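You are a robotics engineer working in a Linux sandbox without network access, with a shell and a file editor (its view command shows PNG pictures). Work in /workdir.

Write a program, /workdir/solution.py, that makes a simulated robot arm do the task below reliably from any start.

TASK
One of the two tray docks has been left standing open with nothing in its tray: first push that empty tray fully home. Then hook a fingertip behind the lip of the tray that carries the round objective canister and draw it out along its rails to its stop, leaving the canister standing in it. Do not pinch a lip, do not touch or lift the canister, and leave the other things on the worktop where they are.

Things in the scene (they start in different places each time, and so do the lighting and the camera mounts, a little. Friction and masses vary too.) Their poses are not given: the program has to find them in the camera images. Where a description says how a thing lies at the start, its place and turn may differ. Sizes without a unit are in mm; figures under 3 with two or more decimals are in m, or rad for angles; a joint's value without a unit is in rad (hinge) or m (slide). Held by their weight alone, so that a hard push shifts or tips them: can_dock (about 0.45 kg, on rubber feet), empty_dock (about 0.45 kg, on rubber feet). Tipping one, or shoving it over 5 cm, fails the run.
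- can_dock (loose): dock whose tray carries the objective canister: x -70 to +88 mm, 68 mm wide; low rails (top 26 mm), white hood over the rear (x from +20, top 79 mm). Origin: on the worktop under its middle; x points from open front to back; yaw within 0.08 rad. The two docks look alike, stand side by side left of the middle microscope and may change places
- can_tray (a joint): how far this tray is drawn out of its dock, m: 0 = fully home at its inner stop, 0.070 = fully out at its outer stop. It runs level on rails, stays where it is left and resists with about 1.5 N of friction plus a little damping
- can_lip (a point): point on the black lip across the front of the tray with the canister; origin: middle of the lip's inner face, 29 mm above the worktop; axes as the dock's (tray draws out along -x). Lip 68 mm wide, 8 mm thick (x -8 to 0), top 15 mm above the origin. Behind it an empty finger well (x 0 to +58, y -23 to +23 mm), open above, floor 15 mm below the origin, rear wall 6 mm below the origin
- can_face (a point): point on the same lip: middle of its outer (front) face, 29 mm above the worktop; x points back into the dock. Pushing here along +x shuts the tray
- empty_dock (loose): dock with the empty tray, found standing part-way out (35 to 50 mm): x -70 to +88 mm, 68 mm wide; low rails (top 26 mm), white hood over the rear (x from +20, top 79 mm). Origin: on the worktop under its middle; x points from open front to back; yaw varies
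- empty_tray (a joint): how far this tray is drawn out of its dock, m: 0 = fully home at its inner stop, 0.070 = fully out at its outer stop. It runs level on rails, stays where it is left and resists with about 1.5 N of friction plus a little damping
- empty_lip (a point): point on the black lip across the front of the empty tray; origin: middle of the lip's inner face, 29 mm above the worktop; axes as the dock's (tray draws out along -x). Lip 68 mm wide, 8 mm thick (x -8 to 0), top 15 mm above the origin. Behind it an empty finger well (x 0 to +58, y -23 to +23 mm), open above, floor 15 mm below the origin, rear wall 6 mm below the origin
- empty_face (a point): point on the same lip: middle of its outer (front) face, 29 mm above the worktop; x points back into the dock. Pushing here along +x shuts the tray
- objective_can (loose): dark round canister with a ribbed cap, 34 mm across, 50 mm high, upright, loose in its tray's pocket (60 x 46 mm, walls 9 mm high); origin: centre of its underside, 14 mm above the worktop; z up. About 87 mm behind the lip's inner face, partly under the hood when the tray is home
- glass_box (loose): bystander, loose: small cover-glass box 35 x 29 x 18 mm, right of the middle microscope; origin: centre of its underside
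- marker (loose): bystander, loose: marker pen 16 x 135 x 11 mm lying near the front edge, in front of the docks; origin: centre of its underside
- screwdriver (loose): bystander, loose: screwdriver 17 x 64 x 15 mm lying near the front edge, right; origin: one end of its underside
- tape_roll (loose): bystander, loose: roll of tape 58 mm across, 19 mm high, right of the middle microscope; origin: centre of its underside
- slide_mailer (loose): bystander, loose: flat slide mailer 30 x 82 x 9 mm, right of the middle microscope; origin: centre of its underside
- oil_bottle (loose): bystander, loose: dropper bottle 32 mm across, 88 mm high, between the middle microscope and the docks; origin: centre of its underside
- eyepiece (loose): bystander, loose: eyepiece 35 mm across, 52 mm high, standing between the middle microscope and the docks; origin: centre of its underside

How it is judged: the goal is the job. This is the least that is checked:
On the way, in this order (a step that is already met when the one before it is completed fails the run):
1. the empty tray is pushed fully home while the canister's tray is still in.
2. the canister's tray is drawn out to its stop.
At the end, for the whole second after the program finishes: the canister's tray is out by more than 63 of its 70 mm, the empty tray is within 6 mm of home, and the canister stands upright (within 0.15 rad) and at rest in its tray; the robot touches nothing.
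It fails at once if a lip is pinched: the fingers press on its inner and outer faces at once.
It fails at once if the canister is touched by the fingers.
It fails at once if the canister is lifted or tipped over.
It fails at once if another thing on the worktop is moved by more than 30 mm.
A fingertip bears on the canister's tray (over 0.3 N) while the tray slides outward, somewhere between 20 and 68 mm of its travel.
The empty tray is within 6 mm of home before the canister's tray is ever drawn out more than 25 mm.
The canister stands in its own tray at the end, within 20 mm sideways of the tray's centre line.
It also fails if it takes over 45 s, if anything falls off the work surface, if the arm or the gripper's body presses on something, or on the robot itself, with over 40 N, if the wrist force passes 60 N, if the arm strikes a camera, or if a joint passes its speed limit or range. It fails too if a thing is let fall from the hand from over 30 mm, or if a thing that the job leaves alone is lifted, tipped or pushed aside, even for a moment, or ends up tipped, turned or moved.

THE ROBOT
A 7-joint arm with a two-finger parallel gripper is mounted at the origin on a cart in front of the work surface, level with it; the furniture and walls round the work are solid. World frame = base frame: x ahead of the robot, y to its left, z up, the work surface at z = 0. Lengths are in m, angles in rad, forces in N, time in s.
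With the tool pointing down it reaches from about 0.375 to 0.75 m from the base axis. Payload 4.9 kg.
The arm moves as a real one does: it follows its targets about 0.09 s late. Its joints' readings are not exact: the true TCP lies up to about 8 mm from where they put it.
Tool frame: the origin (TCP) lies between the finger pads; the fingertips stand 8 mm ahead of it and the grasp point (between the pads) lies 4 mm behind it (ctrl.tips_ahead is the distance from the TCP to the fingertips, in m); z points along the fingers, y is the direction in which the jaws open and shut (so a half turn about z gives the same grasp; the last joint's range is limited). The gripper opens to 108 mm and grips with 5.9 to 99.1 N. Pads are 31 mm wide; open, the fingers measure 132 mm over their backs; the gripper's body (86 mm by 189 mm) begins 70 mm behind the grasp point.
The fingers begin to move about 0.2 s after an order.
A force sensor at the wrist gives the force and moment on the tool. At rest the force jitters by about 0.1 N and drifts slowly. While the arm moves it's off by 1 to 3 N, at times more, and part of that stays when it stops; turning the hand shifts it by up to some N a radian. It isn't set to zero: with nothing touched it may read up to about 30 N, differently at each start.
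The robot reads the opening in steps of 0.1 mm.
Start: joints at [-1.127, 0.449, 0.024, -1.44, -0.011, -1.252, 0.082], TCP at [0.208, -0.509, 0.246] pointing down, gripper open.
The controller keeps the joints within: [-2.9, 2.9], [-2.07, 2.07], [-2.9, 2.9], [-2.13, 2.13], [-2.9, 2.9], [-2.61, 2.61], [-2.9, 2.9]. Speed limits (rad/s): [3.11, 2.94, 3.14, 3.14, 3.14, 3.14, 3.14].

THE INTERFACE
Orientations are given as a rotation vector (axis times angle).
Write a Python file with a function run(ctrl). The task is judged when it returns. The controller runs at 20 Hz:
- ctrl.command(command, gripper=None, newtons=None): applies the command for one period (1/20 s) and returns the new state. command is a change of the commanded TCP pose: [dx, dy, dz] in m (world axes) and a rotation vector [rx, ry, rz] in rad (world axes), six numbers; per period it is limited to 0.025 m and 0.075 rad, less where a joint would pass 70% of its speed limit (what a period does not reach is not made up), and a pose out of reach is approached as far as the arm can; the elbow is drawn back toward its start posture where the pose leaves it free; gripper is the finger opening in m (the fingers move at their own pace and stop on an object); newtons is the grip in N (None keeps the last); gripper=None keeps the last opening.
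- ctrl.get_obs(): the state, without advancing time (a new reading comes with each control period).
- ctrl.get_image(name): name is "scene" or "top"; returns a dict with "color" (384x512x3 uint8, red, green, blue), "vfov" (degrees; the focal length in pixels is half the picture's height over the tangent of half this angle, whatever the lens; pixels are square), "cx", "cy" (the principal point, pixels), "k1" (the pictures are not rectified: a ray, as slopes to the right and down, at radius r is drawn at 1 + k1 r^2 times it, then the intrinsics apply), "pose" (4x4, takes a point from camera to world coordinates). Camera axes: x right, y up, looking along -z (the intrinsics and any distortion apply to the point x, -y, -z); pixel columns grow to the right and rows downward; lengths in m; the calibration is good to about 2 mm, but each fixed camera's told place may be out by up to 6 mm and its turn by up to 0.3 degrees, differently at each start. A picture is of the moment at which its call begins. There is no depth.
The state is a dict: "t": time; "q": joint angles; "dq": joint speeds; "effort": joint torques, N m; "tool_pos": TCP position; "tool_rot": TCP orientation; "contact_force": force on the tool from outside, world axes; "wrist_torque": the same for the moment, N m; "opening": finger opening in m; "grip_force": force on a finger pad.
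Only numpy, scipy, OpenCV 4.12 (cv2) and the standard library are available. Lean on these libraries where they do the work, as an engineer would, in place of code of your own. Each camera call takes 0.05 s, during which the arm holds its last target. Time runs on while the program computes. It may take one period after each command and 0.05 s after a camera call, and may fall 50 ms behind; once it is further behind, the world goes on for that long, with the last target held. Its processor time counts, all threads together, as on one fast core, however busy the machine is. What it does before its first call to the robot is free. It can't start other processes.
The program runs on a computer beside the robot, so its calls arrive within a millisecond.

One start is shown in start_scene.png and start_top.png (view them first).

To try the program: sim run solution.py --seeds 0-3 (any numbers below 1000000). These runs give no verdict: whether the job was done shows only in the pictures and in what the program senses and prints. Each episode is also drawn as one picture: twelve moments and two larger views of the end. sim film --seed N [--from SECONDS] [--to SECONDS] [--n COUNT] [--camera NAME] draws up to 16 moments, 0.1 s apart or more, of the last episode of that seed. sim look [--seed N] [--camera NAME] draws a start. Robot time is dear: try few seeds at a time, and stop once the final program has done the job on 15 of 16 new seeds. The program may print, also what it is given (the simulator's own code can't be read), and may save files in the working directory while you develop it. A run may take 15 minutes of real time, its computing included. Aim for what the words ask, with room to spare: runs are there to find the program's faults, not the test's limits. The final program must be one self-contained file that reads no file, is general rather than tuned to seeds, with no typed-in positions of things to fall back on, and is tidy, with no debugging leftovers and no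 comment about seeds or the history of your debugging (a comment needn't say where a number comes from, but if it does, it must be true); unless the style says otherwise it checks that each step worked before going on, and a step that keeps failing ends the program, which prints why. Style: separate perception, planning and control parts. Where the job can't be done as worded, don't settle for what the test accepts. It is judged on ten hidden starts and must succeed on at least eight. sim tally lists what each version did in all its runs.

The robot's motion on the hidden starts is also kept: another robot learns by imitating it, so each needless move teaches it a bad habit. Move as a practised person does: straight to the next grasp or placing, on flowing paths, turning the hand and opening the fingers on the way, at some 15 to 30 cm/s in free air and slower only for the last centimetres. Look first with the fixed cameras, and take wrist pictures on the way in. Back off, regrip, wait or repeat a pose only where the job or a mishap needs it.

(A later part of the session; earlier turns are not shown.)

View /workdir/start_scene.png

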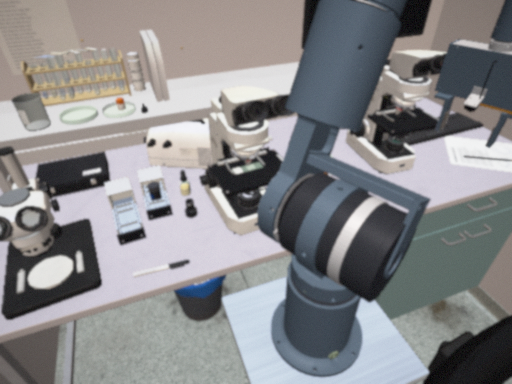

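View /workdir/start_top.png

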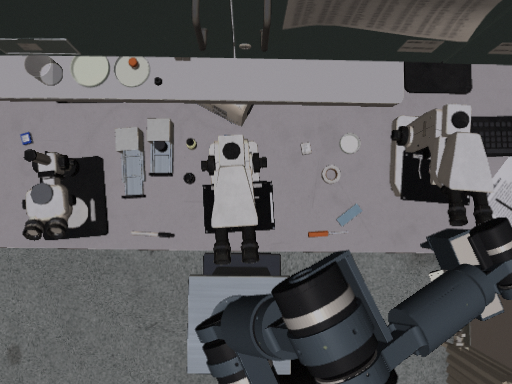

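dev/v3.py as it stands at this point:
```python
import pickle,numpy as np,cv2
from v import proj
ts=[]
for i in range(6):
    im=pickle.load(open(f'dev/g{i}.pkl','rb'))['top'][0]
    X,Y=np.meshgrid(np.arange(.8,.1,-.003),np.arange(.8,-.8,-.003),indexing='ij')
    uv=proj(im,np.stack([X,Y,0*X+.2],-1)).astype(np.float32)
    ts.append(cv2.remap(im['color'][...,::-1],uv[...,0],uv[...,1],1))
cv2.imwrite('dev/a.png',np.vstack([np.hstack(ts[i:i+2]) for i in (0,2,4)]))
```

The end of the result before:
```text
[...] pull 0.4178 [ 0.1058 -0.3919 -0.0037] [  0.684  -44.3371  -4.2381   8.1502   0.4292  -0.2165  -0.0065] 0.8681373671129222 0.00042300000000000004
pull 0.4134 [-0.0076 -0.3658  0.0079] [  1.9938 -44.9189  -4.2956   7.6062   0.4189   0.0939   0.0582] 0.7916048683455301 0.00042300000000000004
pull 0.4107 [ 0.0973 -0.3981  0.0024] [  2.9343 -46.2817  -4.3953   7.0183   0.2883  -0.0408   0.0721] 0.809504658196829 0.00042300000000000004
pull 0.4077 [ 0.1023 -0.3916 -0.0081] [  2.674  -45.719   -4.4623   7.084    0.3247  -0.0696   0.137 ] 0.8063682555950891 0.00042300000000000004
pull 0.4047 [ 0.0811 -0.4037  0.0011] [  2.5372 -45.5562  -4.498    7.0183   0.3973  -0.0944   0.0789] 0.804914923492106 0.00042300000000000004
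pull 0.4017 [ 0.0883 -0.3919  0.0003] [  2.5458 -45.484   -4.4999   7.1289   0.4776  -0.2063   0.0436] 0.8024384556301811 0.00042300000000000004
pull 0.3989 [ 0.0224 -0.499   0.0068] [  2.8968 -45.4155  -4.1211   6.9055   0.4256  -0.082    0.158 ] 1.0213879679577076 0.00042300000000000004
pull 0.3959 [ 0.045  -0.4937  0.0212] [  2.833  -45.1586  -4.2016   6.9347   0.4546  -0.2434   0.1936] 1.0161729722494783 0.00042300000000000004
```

```bash
cd /workdir; cat > dev/fk.py <<'E'
import pickle,numpy as np
from scipy.spatial.transform import Rotation as R
from scipy.optimize import least_squares
np.set_printoptions(linewidth=200,suppress=True,precision=3)
L=pickle.load(open('dev/x0.pkl','rb'))[0][::3]
Q=np.array([o['q'] for _,_,o in L]);P=np.array([o['tool_pos'] for _,_,o in L]);RR=R.from_rotvec([o['tool_rot'] for _,_,o in L])
def fk(Q,p,sg):
    Q=np.atleast_2d(Q);r=R.identity(len(Q));x=np.zeros((len(Q),3));J=[]
    off=[(0,0,0),(p[0],p[1],p[2]),(0,0,0),(p[3],p[4],p[5]),(0,0,0),(p[6],p[7],p[8]),(0,0,0)]
    for i in range(7):
        x=x+r.apply(off[i]);J.append(x);r=r*R.from_rotvec(np.outer(Q[:,i],(0,0,1) if i%2==0 else (0,sg[i//2],0)))
    return x+r.apply((p[9],0,p[10])),r,J
best=[]
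for sg in [(1,a,b) for a in(1,-1) for b in (1,-1)]:
    s=least_squares(lambda p:np.r_[(fk(Q,p,sg)[0]-P).ravel(),1e-4*p],np.array([0,0,.36,0,0,.4,0,0,.4,0,.3]));best.append((s.cost,sg,s.x))
c,sg,p=min(best,key=lambda b:b[0]);print(c,sg,p)
E0=(fk(Q,p,sg)[1].inv()*RR);print(E0.as_rotvec()[[0,-1]])
for tgt,yaw in [((.283,.22,.04),0),((.3,.21,.04),0),((.335,.22,.04),0),((.3,.37,.04),-.15),((.33,.36,.04),-.1)]:
  for q3 in (0,.35):
    Rt=R.from_euler('z',yaw-np.pi/2)*R.from_euler('x',np.pi)
    def f(q):
        x,r,_=fk(q,p,sg);return np.r_[x[0]-tgt,(r*E0[0]*Rt.inv()).as_rotvec()[0],q[2]-q3]
    q=least_squares(f,Q[45]).x;print(tgt,q,fk(q,p,sg)[2][5])
E
python3 dev/fk.py
```

```text
2.8257300837996776e-09 (1, -1, -1) [ 0.     0.083  0.293 -0.    -0.073  0.46   0.    -0.05   0.365 -0.     0.346]
[[ 0.     0.     3.142]
 [-0.    -0.     3.142]]
(0.283, 0.22, 0.04) [ 0.772  0.429  0.    -2.244  0.    -0.469  2.343] [[0.283 0.22  0.386]]
(0.283, 0.22, 0.04) [ 0.486  0.371  0.35  -2.347 -0.283 -0.46   2.64 ] [[0.283 0.22  0.386]]
(0.3, 0.21, 0.04) [ 0.719  0.439 -0.    -2.223  0.    -0.48   2.29 ] [[0.3   0.21  0.386]]
(0.3, 0.21, 0.04) [ 0.435  0.381  0.35  -2.326 -0.284 -0.472  2.587] [[0.3   0.21  0.386]]
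(0.335, 0.22, 0.04) [ 0.68   0.483  0.    -2.127  0.    -0.532  2.251] [[0.335 0.22  0.386]]
(0.335, 0.22, 0.04) [ 0.402  0.427  0.35  -2.23  -0.287 -0.526  2.543] [[0.335 0.22  0.386]]
(0.3, 0.37, 0.04) [ 0.973  0.585  0.    -1.907  0.    -0.649  2.694] [[0.3   0.37  0.386]]
(0.3, 0.37, 0.04) [ 0.71   0.531  0.35  -2.012 -0.292 -0.646  2.972] [[0.3   0.37  0.386]]
(0.33, 0.36, 0.04) [ 0.91   0.602  0.    -1.871  0.    -0.669  2.581] [[0.33  0.36  0.386]]
(0.33, 0.36, 0.04) [ 0.65   0.548  0.35  -1.976 -0.293 -0.666  2.856] [[0.33  0.36  0.386]]
```

```bash
cd /workdir; cat > solution.py <<'E'
"""Push the empty dock's tray home, then hook the canister's tray and draw it out.

Both strokes use the back of one finger of the shut hand, so no lip can be pinched.
A dock slides on the worktop at little more force than its tray needs, so each stroke
is measured off from the first touch and ends slowly, at the first rise in force.

Lengths are in m. A tray's frame has its origin on the worktop under the middle of the
lip's inner face, with x pointing back into the dock.
"""
from collections import deque
from dataclasses import dataclass, replace

import cv2
import numpy as np
from scipy.optimize import least_squares
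from scipy.spatial.transform import Rotation

# Dock
LIP_HALF_WIDTH, LIP_THICKNESS, LIP_BOTTOM, LIP_TOP = 0.034, 0.008, 0.014, 0.044
HOOD_HALF_WIDTH, HOOD_LENGTH, HOOD_TOP = 0.034, 0.068, 0.079
LIP_TO_HOOD = 0.0912        # with the tray home
FULL_TRAVEL = 0.070

# Workplace
SEARCH_X, SEARCH_Y = (0.26, 0.58), (0.12, 0.46)     # worktop left of the middle microscope
CROSSING_HEIGHT = 0.46      # clears the middle microscope, which is about 0.41 high
CROSSING_START = (0.31, -0.20)
CROSSING_END_Y = 0.07

# Robot
PERIOD = 0.05
FINGER_THICKNESS = 0.011
WRIST_TO_TCP = 0.346
MIN_WRIST_RADIUS = 0.42     # nearer the base, with the hand low, the elbow runs out of range

UP = np.array([0.0, 0.0, 1.0])


class TaskError(Exception):
    """The job cannot go on."""


@dataclass(frozen=True)
class Dock:
    """Place of a tray's frame, and how far the tray is drawn out."""
    x: float
    y: float
    yaw: float
    travel: float

    @property
    def axis(self):
        return np.array([np.cos(self.yaw), np.sin(self.yaw), 0.0])

    def to_world(self, points):
        c, s = np.cos(self.yaw), np.sin(self.yaw)
        return np.asarray(points) @ [[c, s, 0], [-s, c, 0], [0, 0, 1]] + [self.x, self.y, 0]

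    def shifted(self, offset):
        return replace(self, x=self.x + offset[0], y=self.y + offset[1])


# ---------------------------------------------------------------- perception

class View:
    """One calibrated picture."""

    def __init__(self, image):
        self.color = image["color"].astype(np.float32)
        pose = np.asarray(image["pose"])
        self.axes, self.eye = pose[:3, :3], pose[:3, 3]
        self.focal = self.color.shape[0] / 2 / np.tan(np.radians(image["vfov"]) / 2)
        self.centre = np.array([image["cx"], image["cy"]])
        self.k1 = image["k1"]

    def project(self, points):
        local = (points - self.eye) @ self.axes
        ray = local[..., :2] * [1, -1] / -local[..., 2:]
        return self.centre + self.focal * ray * (1 + self.k1 * (ray ** 2).sum(-1, keepdims=True))

    def sample(self, pixels):
        rows = pixels.reshape(-1, pixels.shape[-2], 2).astype(np.float32)
        colors = cv2.remap(self.color, rows, None, cv2.INTER_CUBIC, borderMode=cv2.BORDER_REPLICATE)
        return colors.reshape(*pixels.shape[:-1], 3)

    def across(self, edges):
        """Middles and unit normals, in the picture, of edges given by their two ends."""
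        ends = self.project(edges)
        along = ends[..., 1, :] - ends[..., 0, :]
        normal = along[..., ::-1] * [1, -1] / np.linalg.norm(along, axis=-1, keepdims=True)
        return ends.mean(-2), normal

    def profiles(self, edges, offsets, count=12):
        """Mean colour along each edge, at the given offsets (pixels) across it."""
        ends = self.project(edges)[..., None, None, :, :]
        share = np.linspace(0.15, 0.85, count)[:, None]
        normal = self.across(edges)[1][..., None, None, :]
        pixels = ends[..., 0, :] * (1 - share) + ends[..., 1, :] * share
        return self.sample(pixels + normal * np.reshape(offsets, (-1, 1, 1))).mean(-2)

    def contrast(self, edges, offsets=(0.0,)):
        """Size of the colour step across each edge, at the given offsets."""
        offsets = np.asarray(offsets)
        step = self.profiles(edges, offsets + 0.8) - self.profiles(edges, offsets - 0.8)
        return np.linalg.norm(step, axis=-1)


def look(ctrl):
    return {name: View(ctrl.get_image(name)) for name in ("top", "scene")}


def lip_edges(camera):
    """Outline of the lip: its two long edges and, seen from the front, its two ends."""
    w, front = LIP_HALF_WIDTH, -LIP_THICKNESS
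    edges = [[(0, -w, LIP_TOP), (0, w, LIP_TOP)], [(front, w, LIP_BOTTOM), (front, -w, LIP_BOTTOM)]]
    if camera == "scene":
        edges += [[(front, y, LIP_TOP), (front, y, LIP_BOTTOM)] for y in (w, -w)]
    return np.array(edges)


def hood_edges(travel):
    """Edges of the hood's top: rear, left, front, right."""
    w, front = HOOD_HALF_WIDTH, LIP_TO_HOOD + travel
    rear = front + HOOD_LENGTH
    corners = np.array([(x, y, HOOD_TOP) for x, y in ((rear, -w), (rear, w), (front, w), (front, -w))])
    return np.stack([corners, np.roll(corners, -1, axis=0)], axis=1)


def dock_edges(dock, camera):
    return dock.to_world(np.concatenate([lip_edges(camera), hood_edges(dock.travel)]))


def lip_candidates(top, count=6):
    """Yield the places in the top picture that look most like a lip: a dark bar on a light ground."""
    cell = 0.002
    xs, ys = np.arange(*SEARCH_X, cell), np.arange(*SEARCH_Y, cell)
    grid = np.stack(np.meshgrid(xs, ys, [LIP_TOP - 0.01], indexing="ij"), axis=-1)[:, :, 0]
    light = np.log(top.sample(top.project(grid)).mean(-1).clip(0) + 10)
    u, v = np.meshgrid(*[np.arange(-22, 23) * cell] * 2, indexing="ij")

    def box_mean(yaw, x0, x1, y0, y1):
        x, y = u * np.cos(yaw) + v * np.sin(yaw), v * np.cos(yaw) - u * np.sin(yaw)
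        box = ((x >= x0) & (x <= x1) & (y >= y0) & (y <= y1)).astype(np.float32)
        return cv2.filter2D(light, -1, box / box.sum())

    def bar_score(yaw):
        bar = np.maximum(box_mean(yaw, -0.003, 0.003, -0.033, -0.011), box_mean(yaw, -0.003, 0.003, 0.011, 0.033))
        ground = np.minimum(box_mean(yaw, -0.016, -0.009, -0.03, 0.03), box_mean(yaw, 0.009, 0.03, -0.02, 0.02))
        return ground - bar

    yaws = np.linspace(-0.3, 0.3, 11)
    scores = np.array([bar_score(yaw) for yaw in yaws])
    for _ in range(count):
        k, i, j = np.unravel_index(scores.argmax(), scores.shape)
        yield Dock(xs[i] + LIP_THICKNESS / 2, ys[j], yaws[k], 0.0)
        scores[:, max(i - 10, 0):i + 11, max(j - 28, 0):j + 29] = -np.inf


def fit_dock(views, lip):
    """Fit the dock's edges to both pictures. Returns the dock as each camera places it."""
    guesses = [replace(lip, yaw=lip.yaw + turn, travel=travel)
               for turn in np.linspace(-0.09, 0.09, 13) for travel in np.arange(-0.008, 0.078, 0.002)]
    hoods = np.array([dock.to_world(hood_edges(dock.travel)) for dock in guesses])
    dock = guesses[np.sqrt(views["top"].contrast(hoods)).sum((1, 2)).argmax()]

    # The cameras' told poses are a little out, so each sees the dock in a slightly different place.
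    shifts = np.array([(x, y, 0) for x in np.arange(-0.027, 0.028, 0.003) for y in np.arange(-0.02, 0.021, 0.002)])
    shift = shifts[views["scene"].contrast(dock_edges(dock, "scene") + shifts[:, None, None]).sum((1, 2)).argmax()]

    def unpack(params):
        return {"top": Dock(*params[:4]), "scene": Dock(*params[:4]).shifted(params[4:])}

    def locate_edges(name, dock):
        offsets, edges = np.linspace(-1.5, 1.5, 31), dock_edges(dock, name)
        contrast = views[name].contrast(edges, offsets)
        peak = contrast.max(1)
        crest = (contrast - 0.7 * peak[:, None]).clip(1e-9)
        middle, normal = views[name].across(edges)
        found = middle + normal * (crest @ offsets / crest.sum(1))[:, None]
        return found, normal * (peak / 50).clip(0, 1)[:, None]

    def misfit(params, seen):
        return np.concatenate([((views[name].across(dock_edges(dock, name))[0] - seen[name][0]) * seen[name][1]).sum(1)
                               for name, dock in unpack(params).items()])

    params = np.array([dock.x, dock.y, dock.yaw, dock.travel, *shift[:2]])
    for _ in range(3):
        seen = {name: locate_edges(name, dock) for name, dock in unpack(params).items()}
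        params = least_squares(misfit, params, args=(seen,), loss="soft_l1", f_scale=0.3,
                               x_scale=[0.003, 0.003, 0.03, 0.003, 0.003, 0.003]).x
    return unpack(params)


class SeenDock:
    """A dock as found in the first pictures, against which later pictures are compared."""

    def __init__(self, views, lip):
        self.views = views
        self.fits = fit_dock(views, lip)
        top, scene = self.fits["top"], self.fits["scene"]
        self.dock = replace(top, x=(top.x + scene.x) / 2, y=(top.y + scene.y) / 2)

    def is_real(self):
        """True if both cameras show the lip's outline and the hood is there behind it."""
        lip = np.sort(np.concatenate([self.views[name].contrast(dock.to_world(lip_edges(name))).ravel()
                                      for name, dock in self.fits.items()]))
        top = self.fits["top"]
        hood = np.sort(self.views["top"].contrast(top.to_world(hood_edges(top.travel))).ravel())
        return lip[1] > 0.35 * lip[-1] and hood[1] > 8

    def has_canister(self):
        """True if the front of the pocket is much darker than the finger well."""
        def brightness(x, z):
            patch = self.fits["top"].to_world([(x, y, z) for y in np.linspace(-0.006, 0.006, 5)])
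            return self.views["top"].sample(self.views["top"].project(patch)).mean()
        return brightness(0.085, 0.045) < 0.6 * brightness(0.03, LIP_BOTTOM)

    def track(self, views):
        """The dock as it is in new pictures, or None if the arm hides too much of it."""
        lip = self._slide(views, lambda dock: lip_edges("top"), FULL_TRAVEL + 0.03)
        hood = self._slide(views, lambda dock: hood_edges(dock.travel)[::2], 0.03)
        if lip is None or hood is None:
            return None
        return replace(self.dock.shifted(lip * self.dock.axis), travel=self.dock.travel + hood - lip)

    def _slide(self, views, edges_of, reach):
        """How far some cross edges have moved along the dock. They are matched in short
        pieces, so that the pieces hidden by the arm merely drop out."""
        slides, offsets = np.arange(-reach, reach, 0.0005), np.linspace(-2.5, 2.5, 6)
        votes = np.zeros(len(slides))
        for name, dock in self.fits.items():
            edges = dock.to_world(edges_of(dock))
            cuts = np.linspace(edges[:, 0], edges[:, 1], 7)
            pieces = np.stack([cuts[:-1], cuts[1:]], axis=-2).reshape(-1, 2, 3)
            before = self.views[name].profiles(pieces, offsets, 3)
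            after = views[name].profiles(pieces + slides[:, None, None, None] * dock.axis, offsets, 3)
            detail = before.var(1).mean(1)
            error = ((after - before) ** 2).mean((2, 3)) / (detail + 1)
            votes += np.exp(-2 * error) @ (detail / (detail + 50))
        return slides[votes.argmax()] if votes.max() > 1.5 else None


def find_docks(views):
    """The dock with the empty tray and the dock with the canister."""
    found = {}
    for lip in lip_candidates(views["top"]):
        seen = SeenDock(views, lip)
        if seen.is_real():
            found.setdefault(seen.has_canister(), seen)
        if len(found) == 2:
            return found[False], found[True]
    raise TaskError("the pictures do not show one empty dock and one with the canister")


# ------------------------------------------------------------------ planning

FAST, NEAR, SLIDE, CREEP = 0.30, 0.10, 0.05, 0.015      # m/s
ACCELERATION = 0.7
TIP_HEIGHT = 0.032          # well below the lip's top, yet above the well's walls
HOVER_HEIGHT = 0.062        # fingertips just above a lip
HOP_HEIGHT = 0.085          # fingertips above the canister and the hoods
LEAVE_HEIGHT = 0.14
PUSH, PULL = 1, -1


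@dataclass(frozen=True)
class Stroke:
    """A straight move of a tray. Positions are the fingertips'."""
    start: np.ndarray
    direction: np.ndarray
    rotation: Rotation
    gap: float              # from the start to the expected first touch
    length: float           # from the first touch to the tray's stop

    def above(self, height):
        return np.array([*self.start[:2], height])


def hand_rotation(yaw, nearest):
    """Fingers down and jaws along the rails, which turns the hand's narrow side to the
    microscopes. The hand leans outward if the nearest point could not else be reached."""
    radius = np.hypot(*nearest[:2])
    lean = np.arcsin(max(MIN_WRIST_RADIUS - radius, 0) / WRIST_TO_TCP)
    return (Rotation.from_rotvec(lean * np.cross(UP, nearest) / radius)
            * Rotation.from_euler("xz", [np.pi, yaw + np.pi / 2]))


def plan_stroke(dock, sense, height=TIP_HEIGHT):
    if sense == PUSH:
        gap, length, touch = 0.020, dock.travel, -LIP_THICKNESS - FINGER_THICKNESS
    else:
        gap, length, touch = 0.014, FULL_TRAVEL - dock.travel, FINGER_THICKNESS
    start = dock.to_world([touch - sense * gap, 0, height])
    nearest = start if sense == PUSH else dock.to_world([touch - length, 0, height])
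    return Stroke(start, sense * dock.axis, hand_rotation(dock.yaw, nearest), gap, length)


def timed_path(start, legs, end_speed=0.0):
    """One point per period along straight legs (end, speed limit, rounding of the corner at the end)."""
    share = np.linspace(0, 1, 40)[1:, None]
    points, limits = [start[None]], [[0.0]]
    for i, (corner, speed, rounding) in enumerate(legs):
        here = points[-1][-1]
        if i + 1 == len(legs):
            piece = here + (corner - here) * share
        else:
            entry, leave = (corner + (p - corner) * min(rounding / np.linalg.norm(p - corner), most)
                            for p, most in ((here, 0.95), (legs[i + 1][0], 0.75)))
            piece = np.vstack([here + (entry - here) * share,
                               (1 - share) ** 2 * entry + 2 * share * (1 - share) * corner + share ** 2 * leave])
        points.append(piece)
        limits.append(np.full(len(piece), speed))
    points, speed = np.vstack(points), np.concatenate(limits)

    steps = np.diff(points, axis=0)
    lengths = np.linalg.norm(steps, axis=1)
    turns = np.linalg.norm(np.diff(steps / lengths[:, None], axis=0), axis=1)
    curvature = 2 * turns / (lengths[1:] + lengths[:-1]) + 1e-9
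    speed[1:-1] = np.minimum(speed[1:-1], np.sqrt(ACCELERATION / curvature))
    speed[-1] = end_speed
    distance = np.r_[0, np.cumsum(lengths)]
    speed = np.sqrt((speed ** 2 + 2 * ACCELERATION * np.abs(distance[:, None] - distance)).min(1))

    times = np.r_[0, np.cumsum(2 * lengths / (speed[1:] + speed[:-1]))]
    ticks = np.linspace(0, times[-1], int(np.ceil(times[-1] / PERIOD)) + 1)[1:]
    return np.column_stack([np.interp(ticks, times, column) for column in points.T])


def crossing_legs(stroke):
    """Up from the start pose, over the middle microscope and down to above a stroke's start."""
    return [(np.array([*CROSSING_START, CROSSING_HEIGHT]), FAST, 0.13),
            (stroke.above(CROSSING_HEIGHT), FAST, stroke.start[1] - CROSSING_END_Y),
            (stroke.above(HOVER_HEIGHT), FAST, 0.001)]


def entry_legs(stroke):
    """Down beside the lip, curving into the stroke."""
    return [(stroke.start, NEAR, 0.008), (stroke.start + 0.006 * stroke.direction, NEAR, 0.0)]


def exit_legs(tips, stroke, height):
    """Off the lip and up."""
    clear = tips - 0.010 * stroke.direction
    return [(clear, NEAR, 0.008), (np.array([*clear[:2], height]), FAST, 0.03)]


def hop_legs(stroke):
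    """Across at a safe height and down to above a stroke's start."""
    return [(stroke.above(HOP_HEIGHT), FAST, 0.03), (stroke.above(HOVER_HEIGHT), FAST, 0.001)]


# ------------------------------------------------------------------- control

TOUCH_FORCE = 0.25          # N on a pad
STOP_RISE = 1.12            # pad force at the stop, relative to that while the tray runs
BUMP_FORCE = 8.0            # N of change at the wrist within a few periods
CREEP_ZONE = 0.005          # on either side of the expected stop
SINK = 0.004                # the tips sink in a stroke, so their friction holds the dock down
ATTEMPTS = 3
STOP_TOLERANCE = 0.004


class Bump(TaskError):
    """The hand has met something it should not have."""


class Arm:
    """Moves the fingertips of the shut hand and watches the forces."""

    def __init__(self, ctrl):
        self.ctrl = ctrl
        self.obs = ctrl.get_obs()
        self.rotation = Rotation.from_rotvec(self.obs["tool_rot"])
        self.target = self.tips()
        self.forces = deque([self.obs["contact_force"]], maxlen=6)

    def tips(self):
        return self.obs["tool_pos"] + self._to_tips(Rotation.from_rotvec(self.obs["tool_rot"]))

    def _to_tips(self, rotation):
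        return rotation.apply([0, 0, self.ctrl.tips_ahead])

    def step(self, target, rotation):
        move = target - self._to_tips(rotation) - self.target + self._to_tips(self.rotation)
        turn = (rotation * self.rotation.inv()).as_rotvec()
        self.obs = self.ctrl.command(np.r_[move, turn], gripper=0.0, newtons=20.0)
        self.target, self.rotation = target, rotation
        self.forces.append(self.obs["contact_force"])
        if np.linalg.norm(self.forces[-1] - self.forces[0]) > BUMP_FORCE:
            raise Bump(f"the hand met something at {np.round(self.tips(), 3)}")

    def follow(self, legs, rotation, end_speed=0.0):
        """Follow a path, turning the hand on the way."""
        path = timed_path(self.target, legs, end_speed)
        first = self.rotation
        turn = (rotation * first.inv()).as_rotvec()
        for point, share in zip(path, np.linspace(0, 1.25, len(path) + 1)[1:].clip(0, 1)):
            self.step(point, Rotation.from_rotvec(turn * share ** 2 * (3 - 2 * share)) * first)

    def slide(self, stroke):
        """Meet the lip and take the tray to its stop.
        Returns how much later than expected the lip was met, and whether the stop was felt."""
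        def progress(point):
            return (point - stroke.start) @ stroke.direction

        free = progress(self.tips())
        while self.obs["grip_force"] < TOUCH_FORCE:
            free = progress(self.tips())
            if free > stroke.gap + 0.018:
                return None, False
            self.step(self.target + SLIDE * PERIOD * stroke.direction, stroke.rotation)
        touch = (free + progress(self.tips())) / 2

        stop = touch + stroke.length
        heading = stroke.direction - UP * SINK / max(stroke.length, 0.03)
        running = []
        while progress(self.target) < stop + CREEP_ZONE:
            ahead = stop - CREEP_ZONE - progress(self.target)
            self.step(self.target + np.clip(ahead, CREEP * PERIOD, SLIDE * PERIOD) * heading, stroke.rotation)
            running.append(self.obs["grip_force"])
            if progress(self.tips()) > stop - CREEP_ZONE and running[-1] > STOP_RISE * np.median(running):
                return touch - stroke.gap, True
        return touch - stroke.gap, False


def do_job(ctrl):
    empty, loaded = find_docks(look(ctrl))
    print(empty.dock, loaded.dock)
    arm = Arm(ctrl)
    push = plan_stroke(empty.dock, PUSH)
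    arm.follow(crossing_legs(push) + entry_legs(push), push.rotation, SLIDE)
    late, felt = arm.slide(push)
    pull = plan_stroke(loaded.dock.shifted(late * push.direction), PULL)
    arm.follow(exit_legs(arm.target, push, HOP_HEIGHT) + hop_legs(pull), pull.rotation)
    print(late, felt, empty.track(look(ctrl)))
    arm.follow(entry_legs(pull), pull.rotation, SLIDE)
    late, felt = arm.slide(pull)
    arm.follow(exit_legs(arm.target, pull, LEAVE_HEIGHT), pull.rotation)
    print(late, felt, loaded.track(look(ctrl)))


def run(ctrl):
    try:
        do_job(ctrl)
    except TaskError as error:
        print("Stopped:", error)
E
cat > dev/wrap.txt <<'E'

_run=run
def run(ctrl):
    import pickle,os
    L=[];I=[]
    class W:
        tips_ahead=ctrl.tips_ahead
        def get_obs(s): return ctrl.get_obs()
        def command(s,c,**k):
            o=ctrl.command(c,**k); L.append((c,o)); return o
        def get_image(s,n):
            o=ctrl.get_obs(); im=ctrl.get_image(n); I.append((n,o,im)); return im
    try: _run(W())
    finally:
        key=int(abs(I[0][2]['pose'][0,3])*1e6); print('key',key)
        pickle.dump((L,I),open(f'/workdir/dev/r{key}.pkl','wb'))
E
cat > dev/off.py <<'E'
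import sys,pickle,time,glob,numpy as np
sys.path.insert(0,'.')
from solution import *
for i in range(6):
    d=pickle.load(open(f'dev/g{i}.pkl','rb')); V={k:View(d[k][1]) for k in ('top','scene')}
    t=time.process_time(); e,c=find_docks(V); t=time.process_time()-t
    print(np.round(list(vars(e.dock).values()),4),np.round(list(vars(c.dock).values()),4),round(t,2),[int(SeenDock(V,l).is_real()) for l in lip_candidates(V['top'])])
L,I,_,_=pickle.load(open('dev/x0.pkl','rb'))
e,c=find_docks({k:View(v) for k,v in I[0][2].items()})
for tag,o,ims in I:
    V={k:View(v) for k,v in ims.items()};t=time.process_time()
    print(tag,[None if d is None else (round(d.x,4),round(d.travel,4)) for d in (e.track(V),c.track(V))],time.process_time()-t)
p=plan_stroke(e.dock,PUSH); P=timed_path(np.array([.208,-.509,.238]),crossing_legs(p)+entry_legs(p),SLIDE)
print(np.c_[P[1:],np.linalg.norm(np.diff(P,axis=0),axis=1)*20][::3].round(3))
R0=Rotation.from_rotvec(I[0][1]['tool_rot']); print((p.rotation*R0.inv()).as_rotvec())
E
python3 dev/off.py
```

```text
[0.3727 0.2251 0.0258 0.0449] [ 3.779e-01  3.306e-01  3.150e-02 -1.000e-04] 0.22 [1, 1, 0, 0, 0, 0]
[ 0.3709  0.2522 -0.1175  0.0409] [4.296e-01 3.375e-01 7.320e-02 2.000e-04] 0.21 [1, 1, 0, 0, 0, 0]
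[0.4276 0.3454 0.0403 0.0439] [ 0.4604  0.2492 -0.0725 -0.    ] 0.2 [1, 1, 0, 0, 0, 0]
[0.4195 0.3369 0.1331 0.046 ] [ 4.645e-01  2.462e-01 -4.930e-02  4.000e-04] 0.2 [1, 1, 0, 0, 0, 0]
[ 0.404   0.2469 -0.0414  0.0493] [ 4.746e-01  3.632e-01 -4.520e-02  3.000e-04] 0.21 [1, 1, 0, 0, 0, 0]
[ 0.423   0.2617 -0.1162  0.0424] [ 4.304e-01  3.485e-01 -1.470e-02 -2.000e-04] 0.2 [1, 1, 0, 0, 0, 0]
start [(np.float64(0.4276), np.float64(0.0439)), (np.float64(0.4604), np.float64(-0.0))] 0.057146640000000026
hover [(np.float64(0.4276), np.float64(0.0439)), (np.float64(0.4604), np.float64(-0.0))] 0.0602255860000005
down [(np.float64(0.4276), np.float64(0.0439)), (np.float64(0.4604), np.float64(-0.0))] 0.056838704999999656
pushed [(np.float64(0.4796), np.float64(0.0009)), (np.float64(0.4604), np.float64(-0.0))] 0.06074553000000016
over [(np.float64(0.4791), np.float64(0.0019)), (np.float64(0.4604), np.float64(0.0005))] 0.056039846000000004
in [(np.float64(0.4791), np.float64(0.0019)), (np.float64(0.4604), np.float64(0.0005))] 0.06012758199999979
pulled [(np.float64(0.4796), np.float64(0.0009)), (np.float64(0.3796), np.float64(0.0695))] 0.05699617299999993
end [(np.float64(0.4796), np.float64(0.0009)), (np.float64(0.3791), np.float64(0.0705))] 0.06165167099999991
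[[ 0.209 -0.505  0.241  0.049]
 [ 0.214 -0.492  0.25   0.158]
 [ 0.222 -0.465  0.27   0.262]
 [ 0.234 -0.43   0.295  0.3  ]
 [ 0.246 -0.395  0.32   0.3  ]
 [ 0.257 -0.36   0.345  0.3  ]
 [ 0.269 -0.324  0.371  0.3  ]
 [ 0.281 -0.289  0.396  0.3  ]
 [ 0.292 -0.251  0.418  0.3  ]
 [ 0.302 -0.211  0.435  0.3  ]
 [ 0.311 -0.169  0.448  0.3  ]
 [ 0.32  -0.126  0.457  0.3  ]
 [ 0.327 -0.082  0.46   0.3  ]
 [ 0.334 -0.037  0.46   0.3  ]
 [ 0.34   0.007  0.46   0.3  ]
 [ 0.346  0.052  0.46   0.3  ]
 [ 0.353  0.096  0.459  0.3  ]
 [ 0.359  0.141  0.455  0.3  ]
 [ 0.366  0.184  0.445  0.3  ]
 [ 0.371  0.225  0.429  0.3  ]
 [ 0.377  0.262  0.404  0.3  ]
 [ 0.381  0.293  0.372  0.3  ]
 [ 0.385  0.316  0.333  0.3  ]
 [ 0.387  0.331  0.291  0.3  ]
 [ 0.388  0.34   0.247  0.3  ]
 [ 0.389  0.344  0.202  0.3  ]
 [ 0.389  0.344  0.157  0.3  ]
 [ 0.389  0.344  0.112  0.297]
 [ 0.389  0.344  0.077  0.2  ]
 [ 0.389  0.344  0.057  0.102]
 [ 0.389  0.344  0.042  0.1  ]
 [ 0.392  0.344  0.032  0.05 ]]
[ 1.05072358e-04 -6.91291754e-04  2.79410894e+00]
```

```bash
cd /workdir; python3 - <<'E'
s=open('solution.py').read()
a=s.index("def do_job"); 
s=s[:a]+'''class Job:
    """The two strokes in order, each checked in the pictures before going on."""

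    def __init__(self, ctrl):
        self.ctrl = ctrl
        self.arm = Arm(ctrl)
        self.offset = np.zeros(3)       # where the arm meets things, less where the cameras put them
        self.last_stroke = None

    def do(self):
        empty, loaded = find_docks(look(self.ctrl))
        self.move_tray(empty, PUSH, "empty tray")
        self.move_tray(loaded, PULL, "canister's tray")

    def move_tray(self, seen, sense, name):
        goal = 0.0 if sense == PUSH else FULL_TRAVEL
        dock, height = seen.dock, TIP_HEIGHT
        for _ in range(ATTEMPTS):
            stroke = plan_stroke(dock.shifted(self.offset), sense, height)
            felt_stop = False
            try:
                self.approach(stroke)
                late, felt_stop = self.arm.slide(stroke)
                if late is None:
                    height -= HEIGHT_STEP
                else:
                    self.offset += late * stroke.direction
            except Bump as bump:
                if self.arm.tips()[2] > HOVER_HEIGHT:
                    raise
                print(f"{name}: {bump}")
                height += HEIGHT_STEP
            self.arm.ease_off(stroke)

            now = seen.track(look(self.ctrl))
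            if now is not None:
                dock = now
                print(f"{name}: seen {1000 * dock.travel:.0f} mm out, stop {'felt' if felt_stop else 'not felt'}")
                if abs(dock.travel - goal) < STOP_TOLERANCE:
                    return
            elif felt_stop:
                print(f"{name}: hidden by the arm, stop felt")
                return
        raise TaskError(f"the {name} was not at its stop after {ATTEMPTS} attempts")

    def approach(self, stroke):
        if self.last_stroke is None:
            legs = crossing_legs(stroke)
        else:
            legs = exit_legs(self.arm.target, self.last_stroke, HOP_HEIGHT) + hop_legs(stroke)
        self.last_stroke = stroke
        self.arm.follow(legs + entry_legs(stroke), stroke.rotation, SLIDE)

    def leave(self):
        """Take the fingers out from among the trays."""
        if self.arm.target[2] < HOVER_HEIGHT:
            self.arm.follow(exit_legs(self.arm.target, self.last_stroke, LEAVE_HEIGHT), self.arm.rotation)


def run(ctrl):
    job = Job(ctrl)
    try:
        try:
            job.do()
        finally:
            job.leave()
    except TaskError as error:
        print("Stopped:", error)
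'''
s=s.replace('''        return touch - stroke.gap, False

''','''        return touch - stroke.gap, False

    def ease_off(self, stroke):
        """Take back the lead of the target over the hand, so that it stops pressing."""
        self.forces.clear()
        self.step(self.tips() - 0.0005 * stroke.direction, self.rotation)

''')
s=s.replace("ATTEMPTS = 3\n","ATTEMPTS = 3\nHEIGHT_STEP = 0.004         # a new attempt goes this much lower after a miss, higher after a bump\n")
open('solution.py','w').write(s)
E
cat > dev/an.py <<'E'
import sys,pickle,numpy as np,cv2
sys.path.insert(0,'.')
from solution import *
np.set_printoptions(linewidth=220,suppress=True,precision=2)
verbose='-v' in sys.argv
tiles=[]
for key in [a for a in sys.argv[1:] if a[0]!='-']:
    L,I=pickle.load(open(f'dev/r{key}.pkl','rb'))
    Vs=[{n:View(im) for n,o,im in I[i:i+2]} for i in range(0,len(I),2)]
    e,c=find_docks(Vs[0]); Q=np.array([o['q'] for _,o in L])
    f=lambda d:np.array([d.x*1e3,d.y*1e3,d.yaw,d.travel*1e3])
    hood=lambda d:d.to_world([d.travel,0,0])
    sh=[(s.track(Vs[-1] if s is c else Vs[1]),s) for s in (e,c)]
    print(key,'E',f(e.dock),'C',f(c.dock),'dock shove',[None if n is None else round(float((hood(n)-hood(s.dock))@s.dock.axis*1e3),1) for n,s in sh],'q4min',Q[:,3].min().round(2),'q7',Q[:,6].min().round(2),Q[:,6].max().round(2))
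    g=np.array([o['grip_force'] for _,o in L]); idx=np.flatnonzero(g>0)
    for seg in np.split(idx,np.flatnonzero(np.diff(idx)>3)+1):
        P=np.array([L[i][1]['tool_pos'] for i in seg]); F=np.array([L[i][1]['contact_force'] for i in seg])-L[seg[0]-1][1]['contact_force']
        print('   t %.1f len %.1f z %.1f med %.2f'%(L[seg[0]][1]['t'],np.linalg.norm((P[-1]-P[0])[:2])*1e3,P[-1,2]*1e3,np.median(g[seg])),'tail',g[seg][-12:],'F',np.median(F,0))
        if verbose: print(g[seg]);print(F.T)
    for (n,o,im) in I[2:6]:
        v=View(im); cc=v.project(o['tool_pos']+[.02,0,0]).astype(int)
        tiles.append(cv2.resize(im['color'][cc[1]-35:cc[1]+25,cc[0]-35:cc[0]+35,::-1],None,fx=5,fy=5,interpolation=cv2.INTER_CUBIC))
cv2.imwrite('dev/a.png',np.vstack([np.hstack(tiles[i:i+4]) for i in range(0,len(tiles)-3,4)]))
E
cat solution.py dev/wrap.txt > dev/t.py; sim run dev/t.py --seeds 1-4 | tee dev/out.txt; python3 dev/an.py $(awk '/key/{print $2}' dev/out.txt)
```

View /workdir/dev/a.png

```text
seed 1: ran (12.79 s, 0.14 s of it while the program computed)
  peaks (forces smoothed over 0.04 s; joint_speed as a share of its limit): {'wrist_N': 3.74, 'joint_speed': 0.27}
  printed:
    empty tray: seen 1 mm out, stop felt
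    canister's tray: seen 70 mm out, stop felt
    key 325262
seed 2: ran (12.87 s, 0.07 s of it while the program computed)
  peaks (forces smoothed over 0.04 s; joint_speed as a share of its limit): {'wrist_N': 4.66, 'joint_speed': 0.24}
  printed:
    empty tray: seen 0 mm out, stop felt
    canister's tray: seen 69 mm out, stop felt
    key 311534
seed 3: ran (12.39 s, 0.09 s of it while the program computed)
  peaks (forces smoothed over 0.04 s; joint_speed as a share of its limit): {'wrist_N': 5.57, 'joint_speed': 0.27}
  printed:
    empty tray: seen -0 mm out, stop felt
    canister's tray: seen 69 mm out, stop felt
    key 326785
seed 4: ran (12.93 s, 0.08 s of it while the program computed)
  peaks (forces smoothed over 0.04 s; joint_speed as a share of its limit): {'wrist_N': 4.34, 'joint_speed': 0.26}
  printed:
    empty tray: seen 2 mm out, stop felt
    canister's tray: seen 68 mm out, stop not felt
    key 327147
seed 1 drawn, picture: /workdir/pics/film_11_1.png
seed 2 drawn, picture: /workdir/pics/film_11_2.png
seed 3 drawn, picture: /workdir/pics/film_11_3.png
seed 4 drawn, picture: /workdir/pics/film_11_4.png
4 run
325262 E [370.95 252.16  -0.12  40.86] C [429.56 337.51   0.07   0.2 ] dock shove [1.0, -6.0] q4min -2.11 q7 -0.88 0.08
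   t 5.3 len 39.5 z 36.8 med 0.93 tail [0.93 0.93 0.93 0.89 0.81 0.83 0.81 0.8  0.8  0.81 1.51 1.56] F [-1.45  0.44  1.7 ]
   t 8.5 len 72.6 z 36.8 med 0.87 tail [0.75 0.75 0.75 0.75 0.75 0.75 0.75 0.75 1.2  0.95 0.18 0.09] F [1.76 0.1  0.63]
311534 E [419.53 336.89   0.13  46.05] C [464.49 246.21  -0.05   0.42] dock shove [1.0, -5.0] q4min -1.9 q7 -0.95 0.08
   t 5.4 len 45.7 z 36.6 med 0.93 tail [0.94 0.9  0.85 0.8  0.79 0.79 0.78 0.79 0.8  0.81 1.68 1.91] F [-1.9  -0.57  1.93]
   t 8.6 len 72.3 z 36.8 med 0.87 tail [0.75 0.75 0.75 0.75 0.75 0.75 0.75 0.75 1.08 1.04 0.18 0.09] F [1.48 0.18 0.55]
326785 E [372.66 225.12   0.03  44.92] C [377.93 330.59   0.03  -0.04] dock shove [0.5, -3.5] q4min -2.11 q7 -0.96 0.08
   t 5.1 len 43.6 z 36.5 med 0.98 tail [0.98 0.97 0.92 0.85 0.84 0.84 0.81 0.8  0.82 1.93 2.69 0.05] F [-1.81  0.4   1.77]
   t 8.2 len 70.5 z 36.8 med 0.88 tail [0.73 0.74 0.74 0.75 0.75 0.75 0.75 0.75 1.12 1.16 0.17 0.09] F [1.83 0.62 0.73]
327147 E [403.98 246.89  -0.04  49.26] C [474.64 363.23  -0.05   0.27] dock shove [2.5, -6.0] q4min -2.07 q7 -0.87 0.08
   t 5.3 len 48.2 z 36.6 med 0.93 tail [0.93 0.93 0.9  0.84 0.81 0.8  0.8  0.79 0.8  0.81 1.56 1.82] F [-2.05  0.29  2.11]
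   t 8.6 len 72.4 z 36.8 med 0.84 tail [0.76 0.76 0.76 0.75 0.75 0.75 0.75 0.75 0.75 0.69 0.21 0.1 ] F [2.09 0.53 1.12]
```

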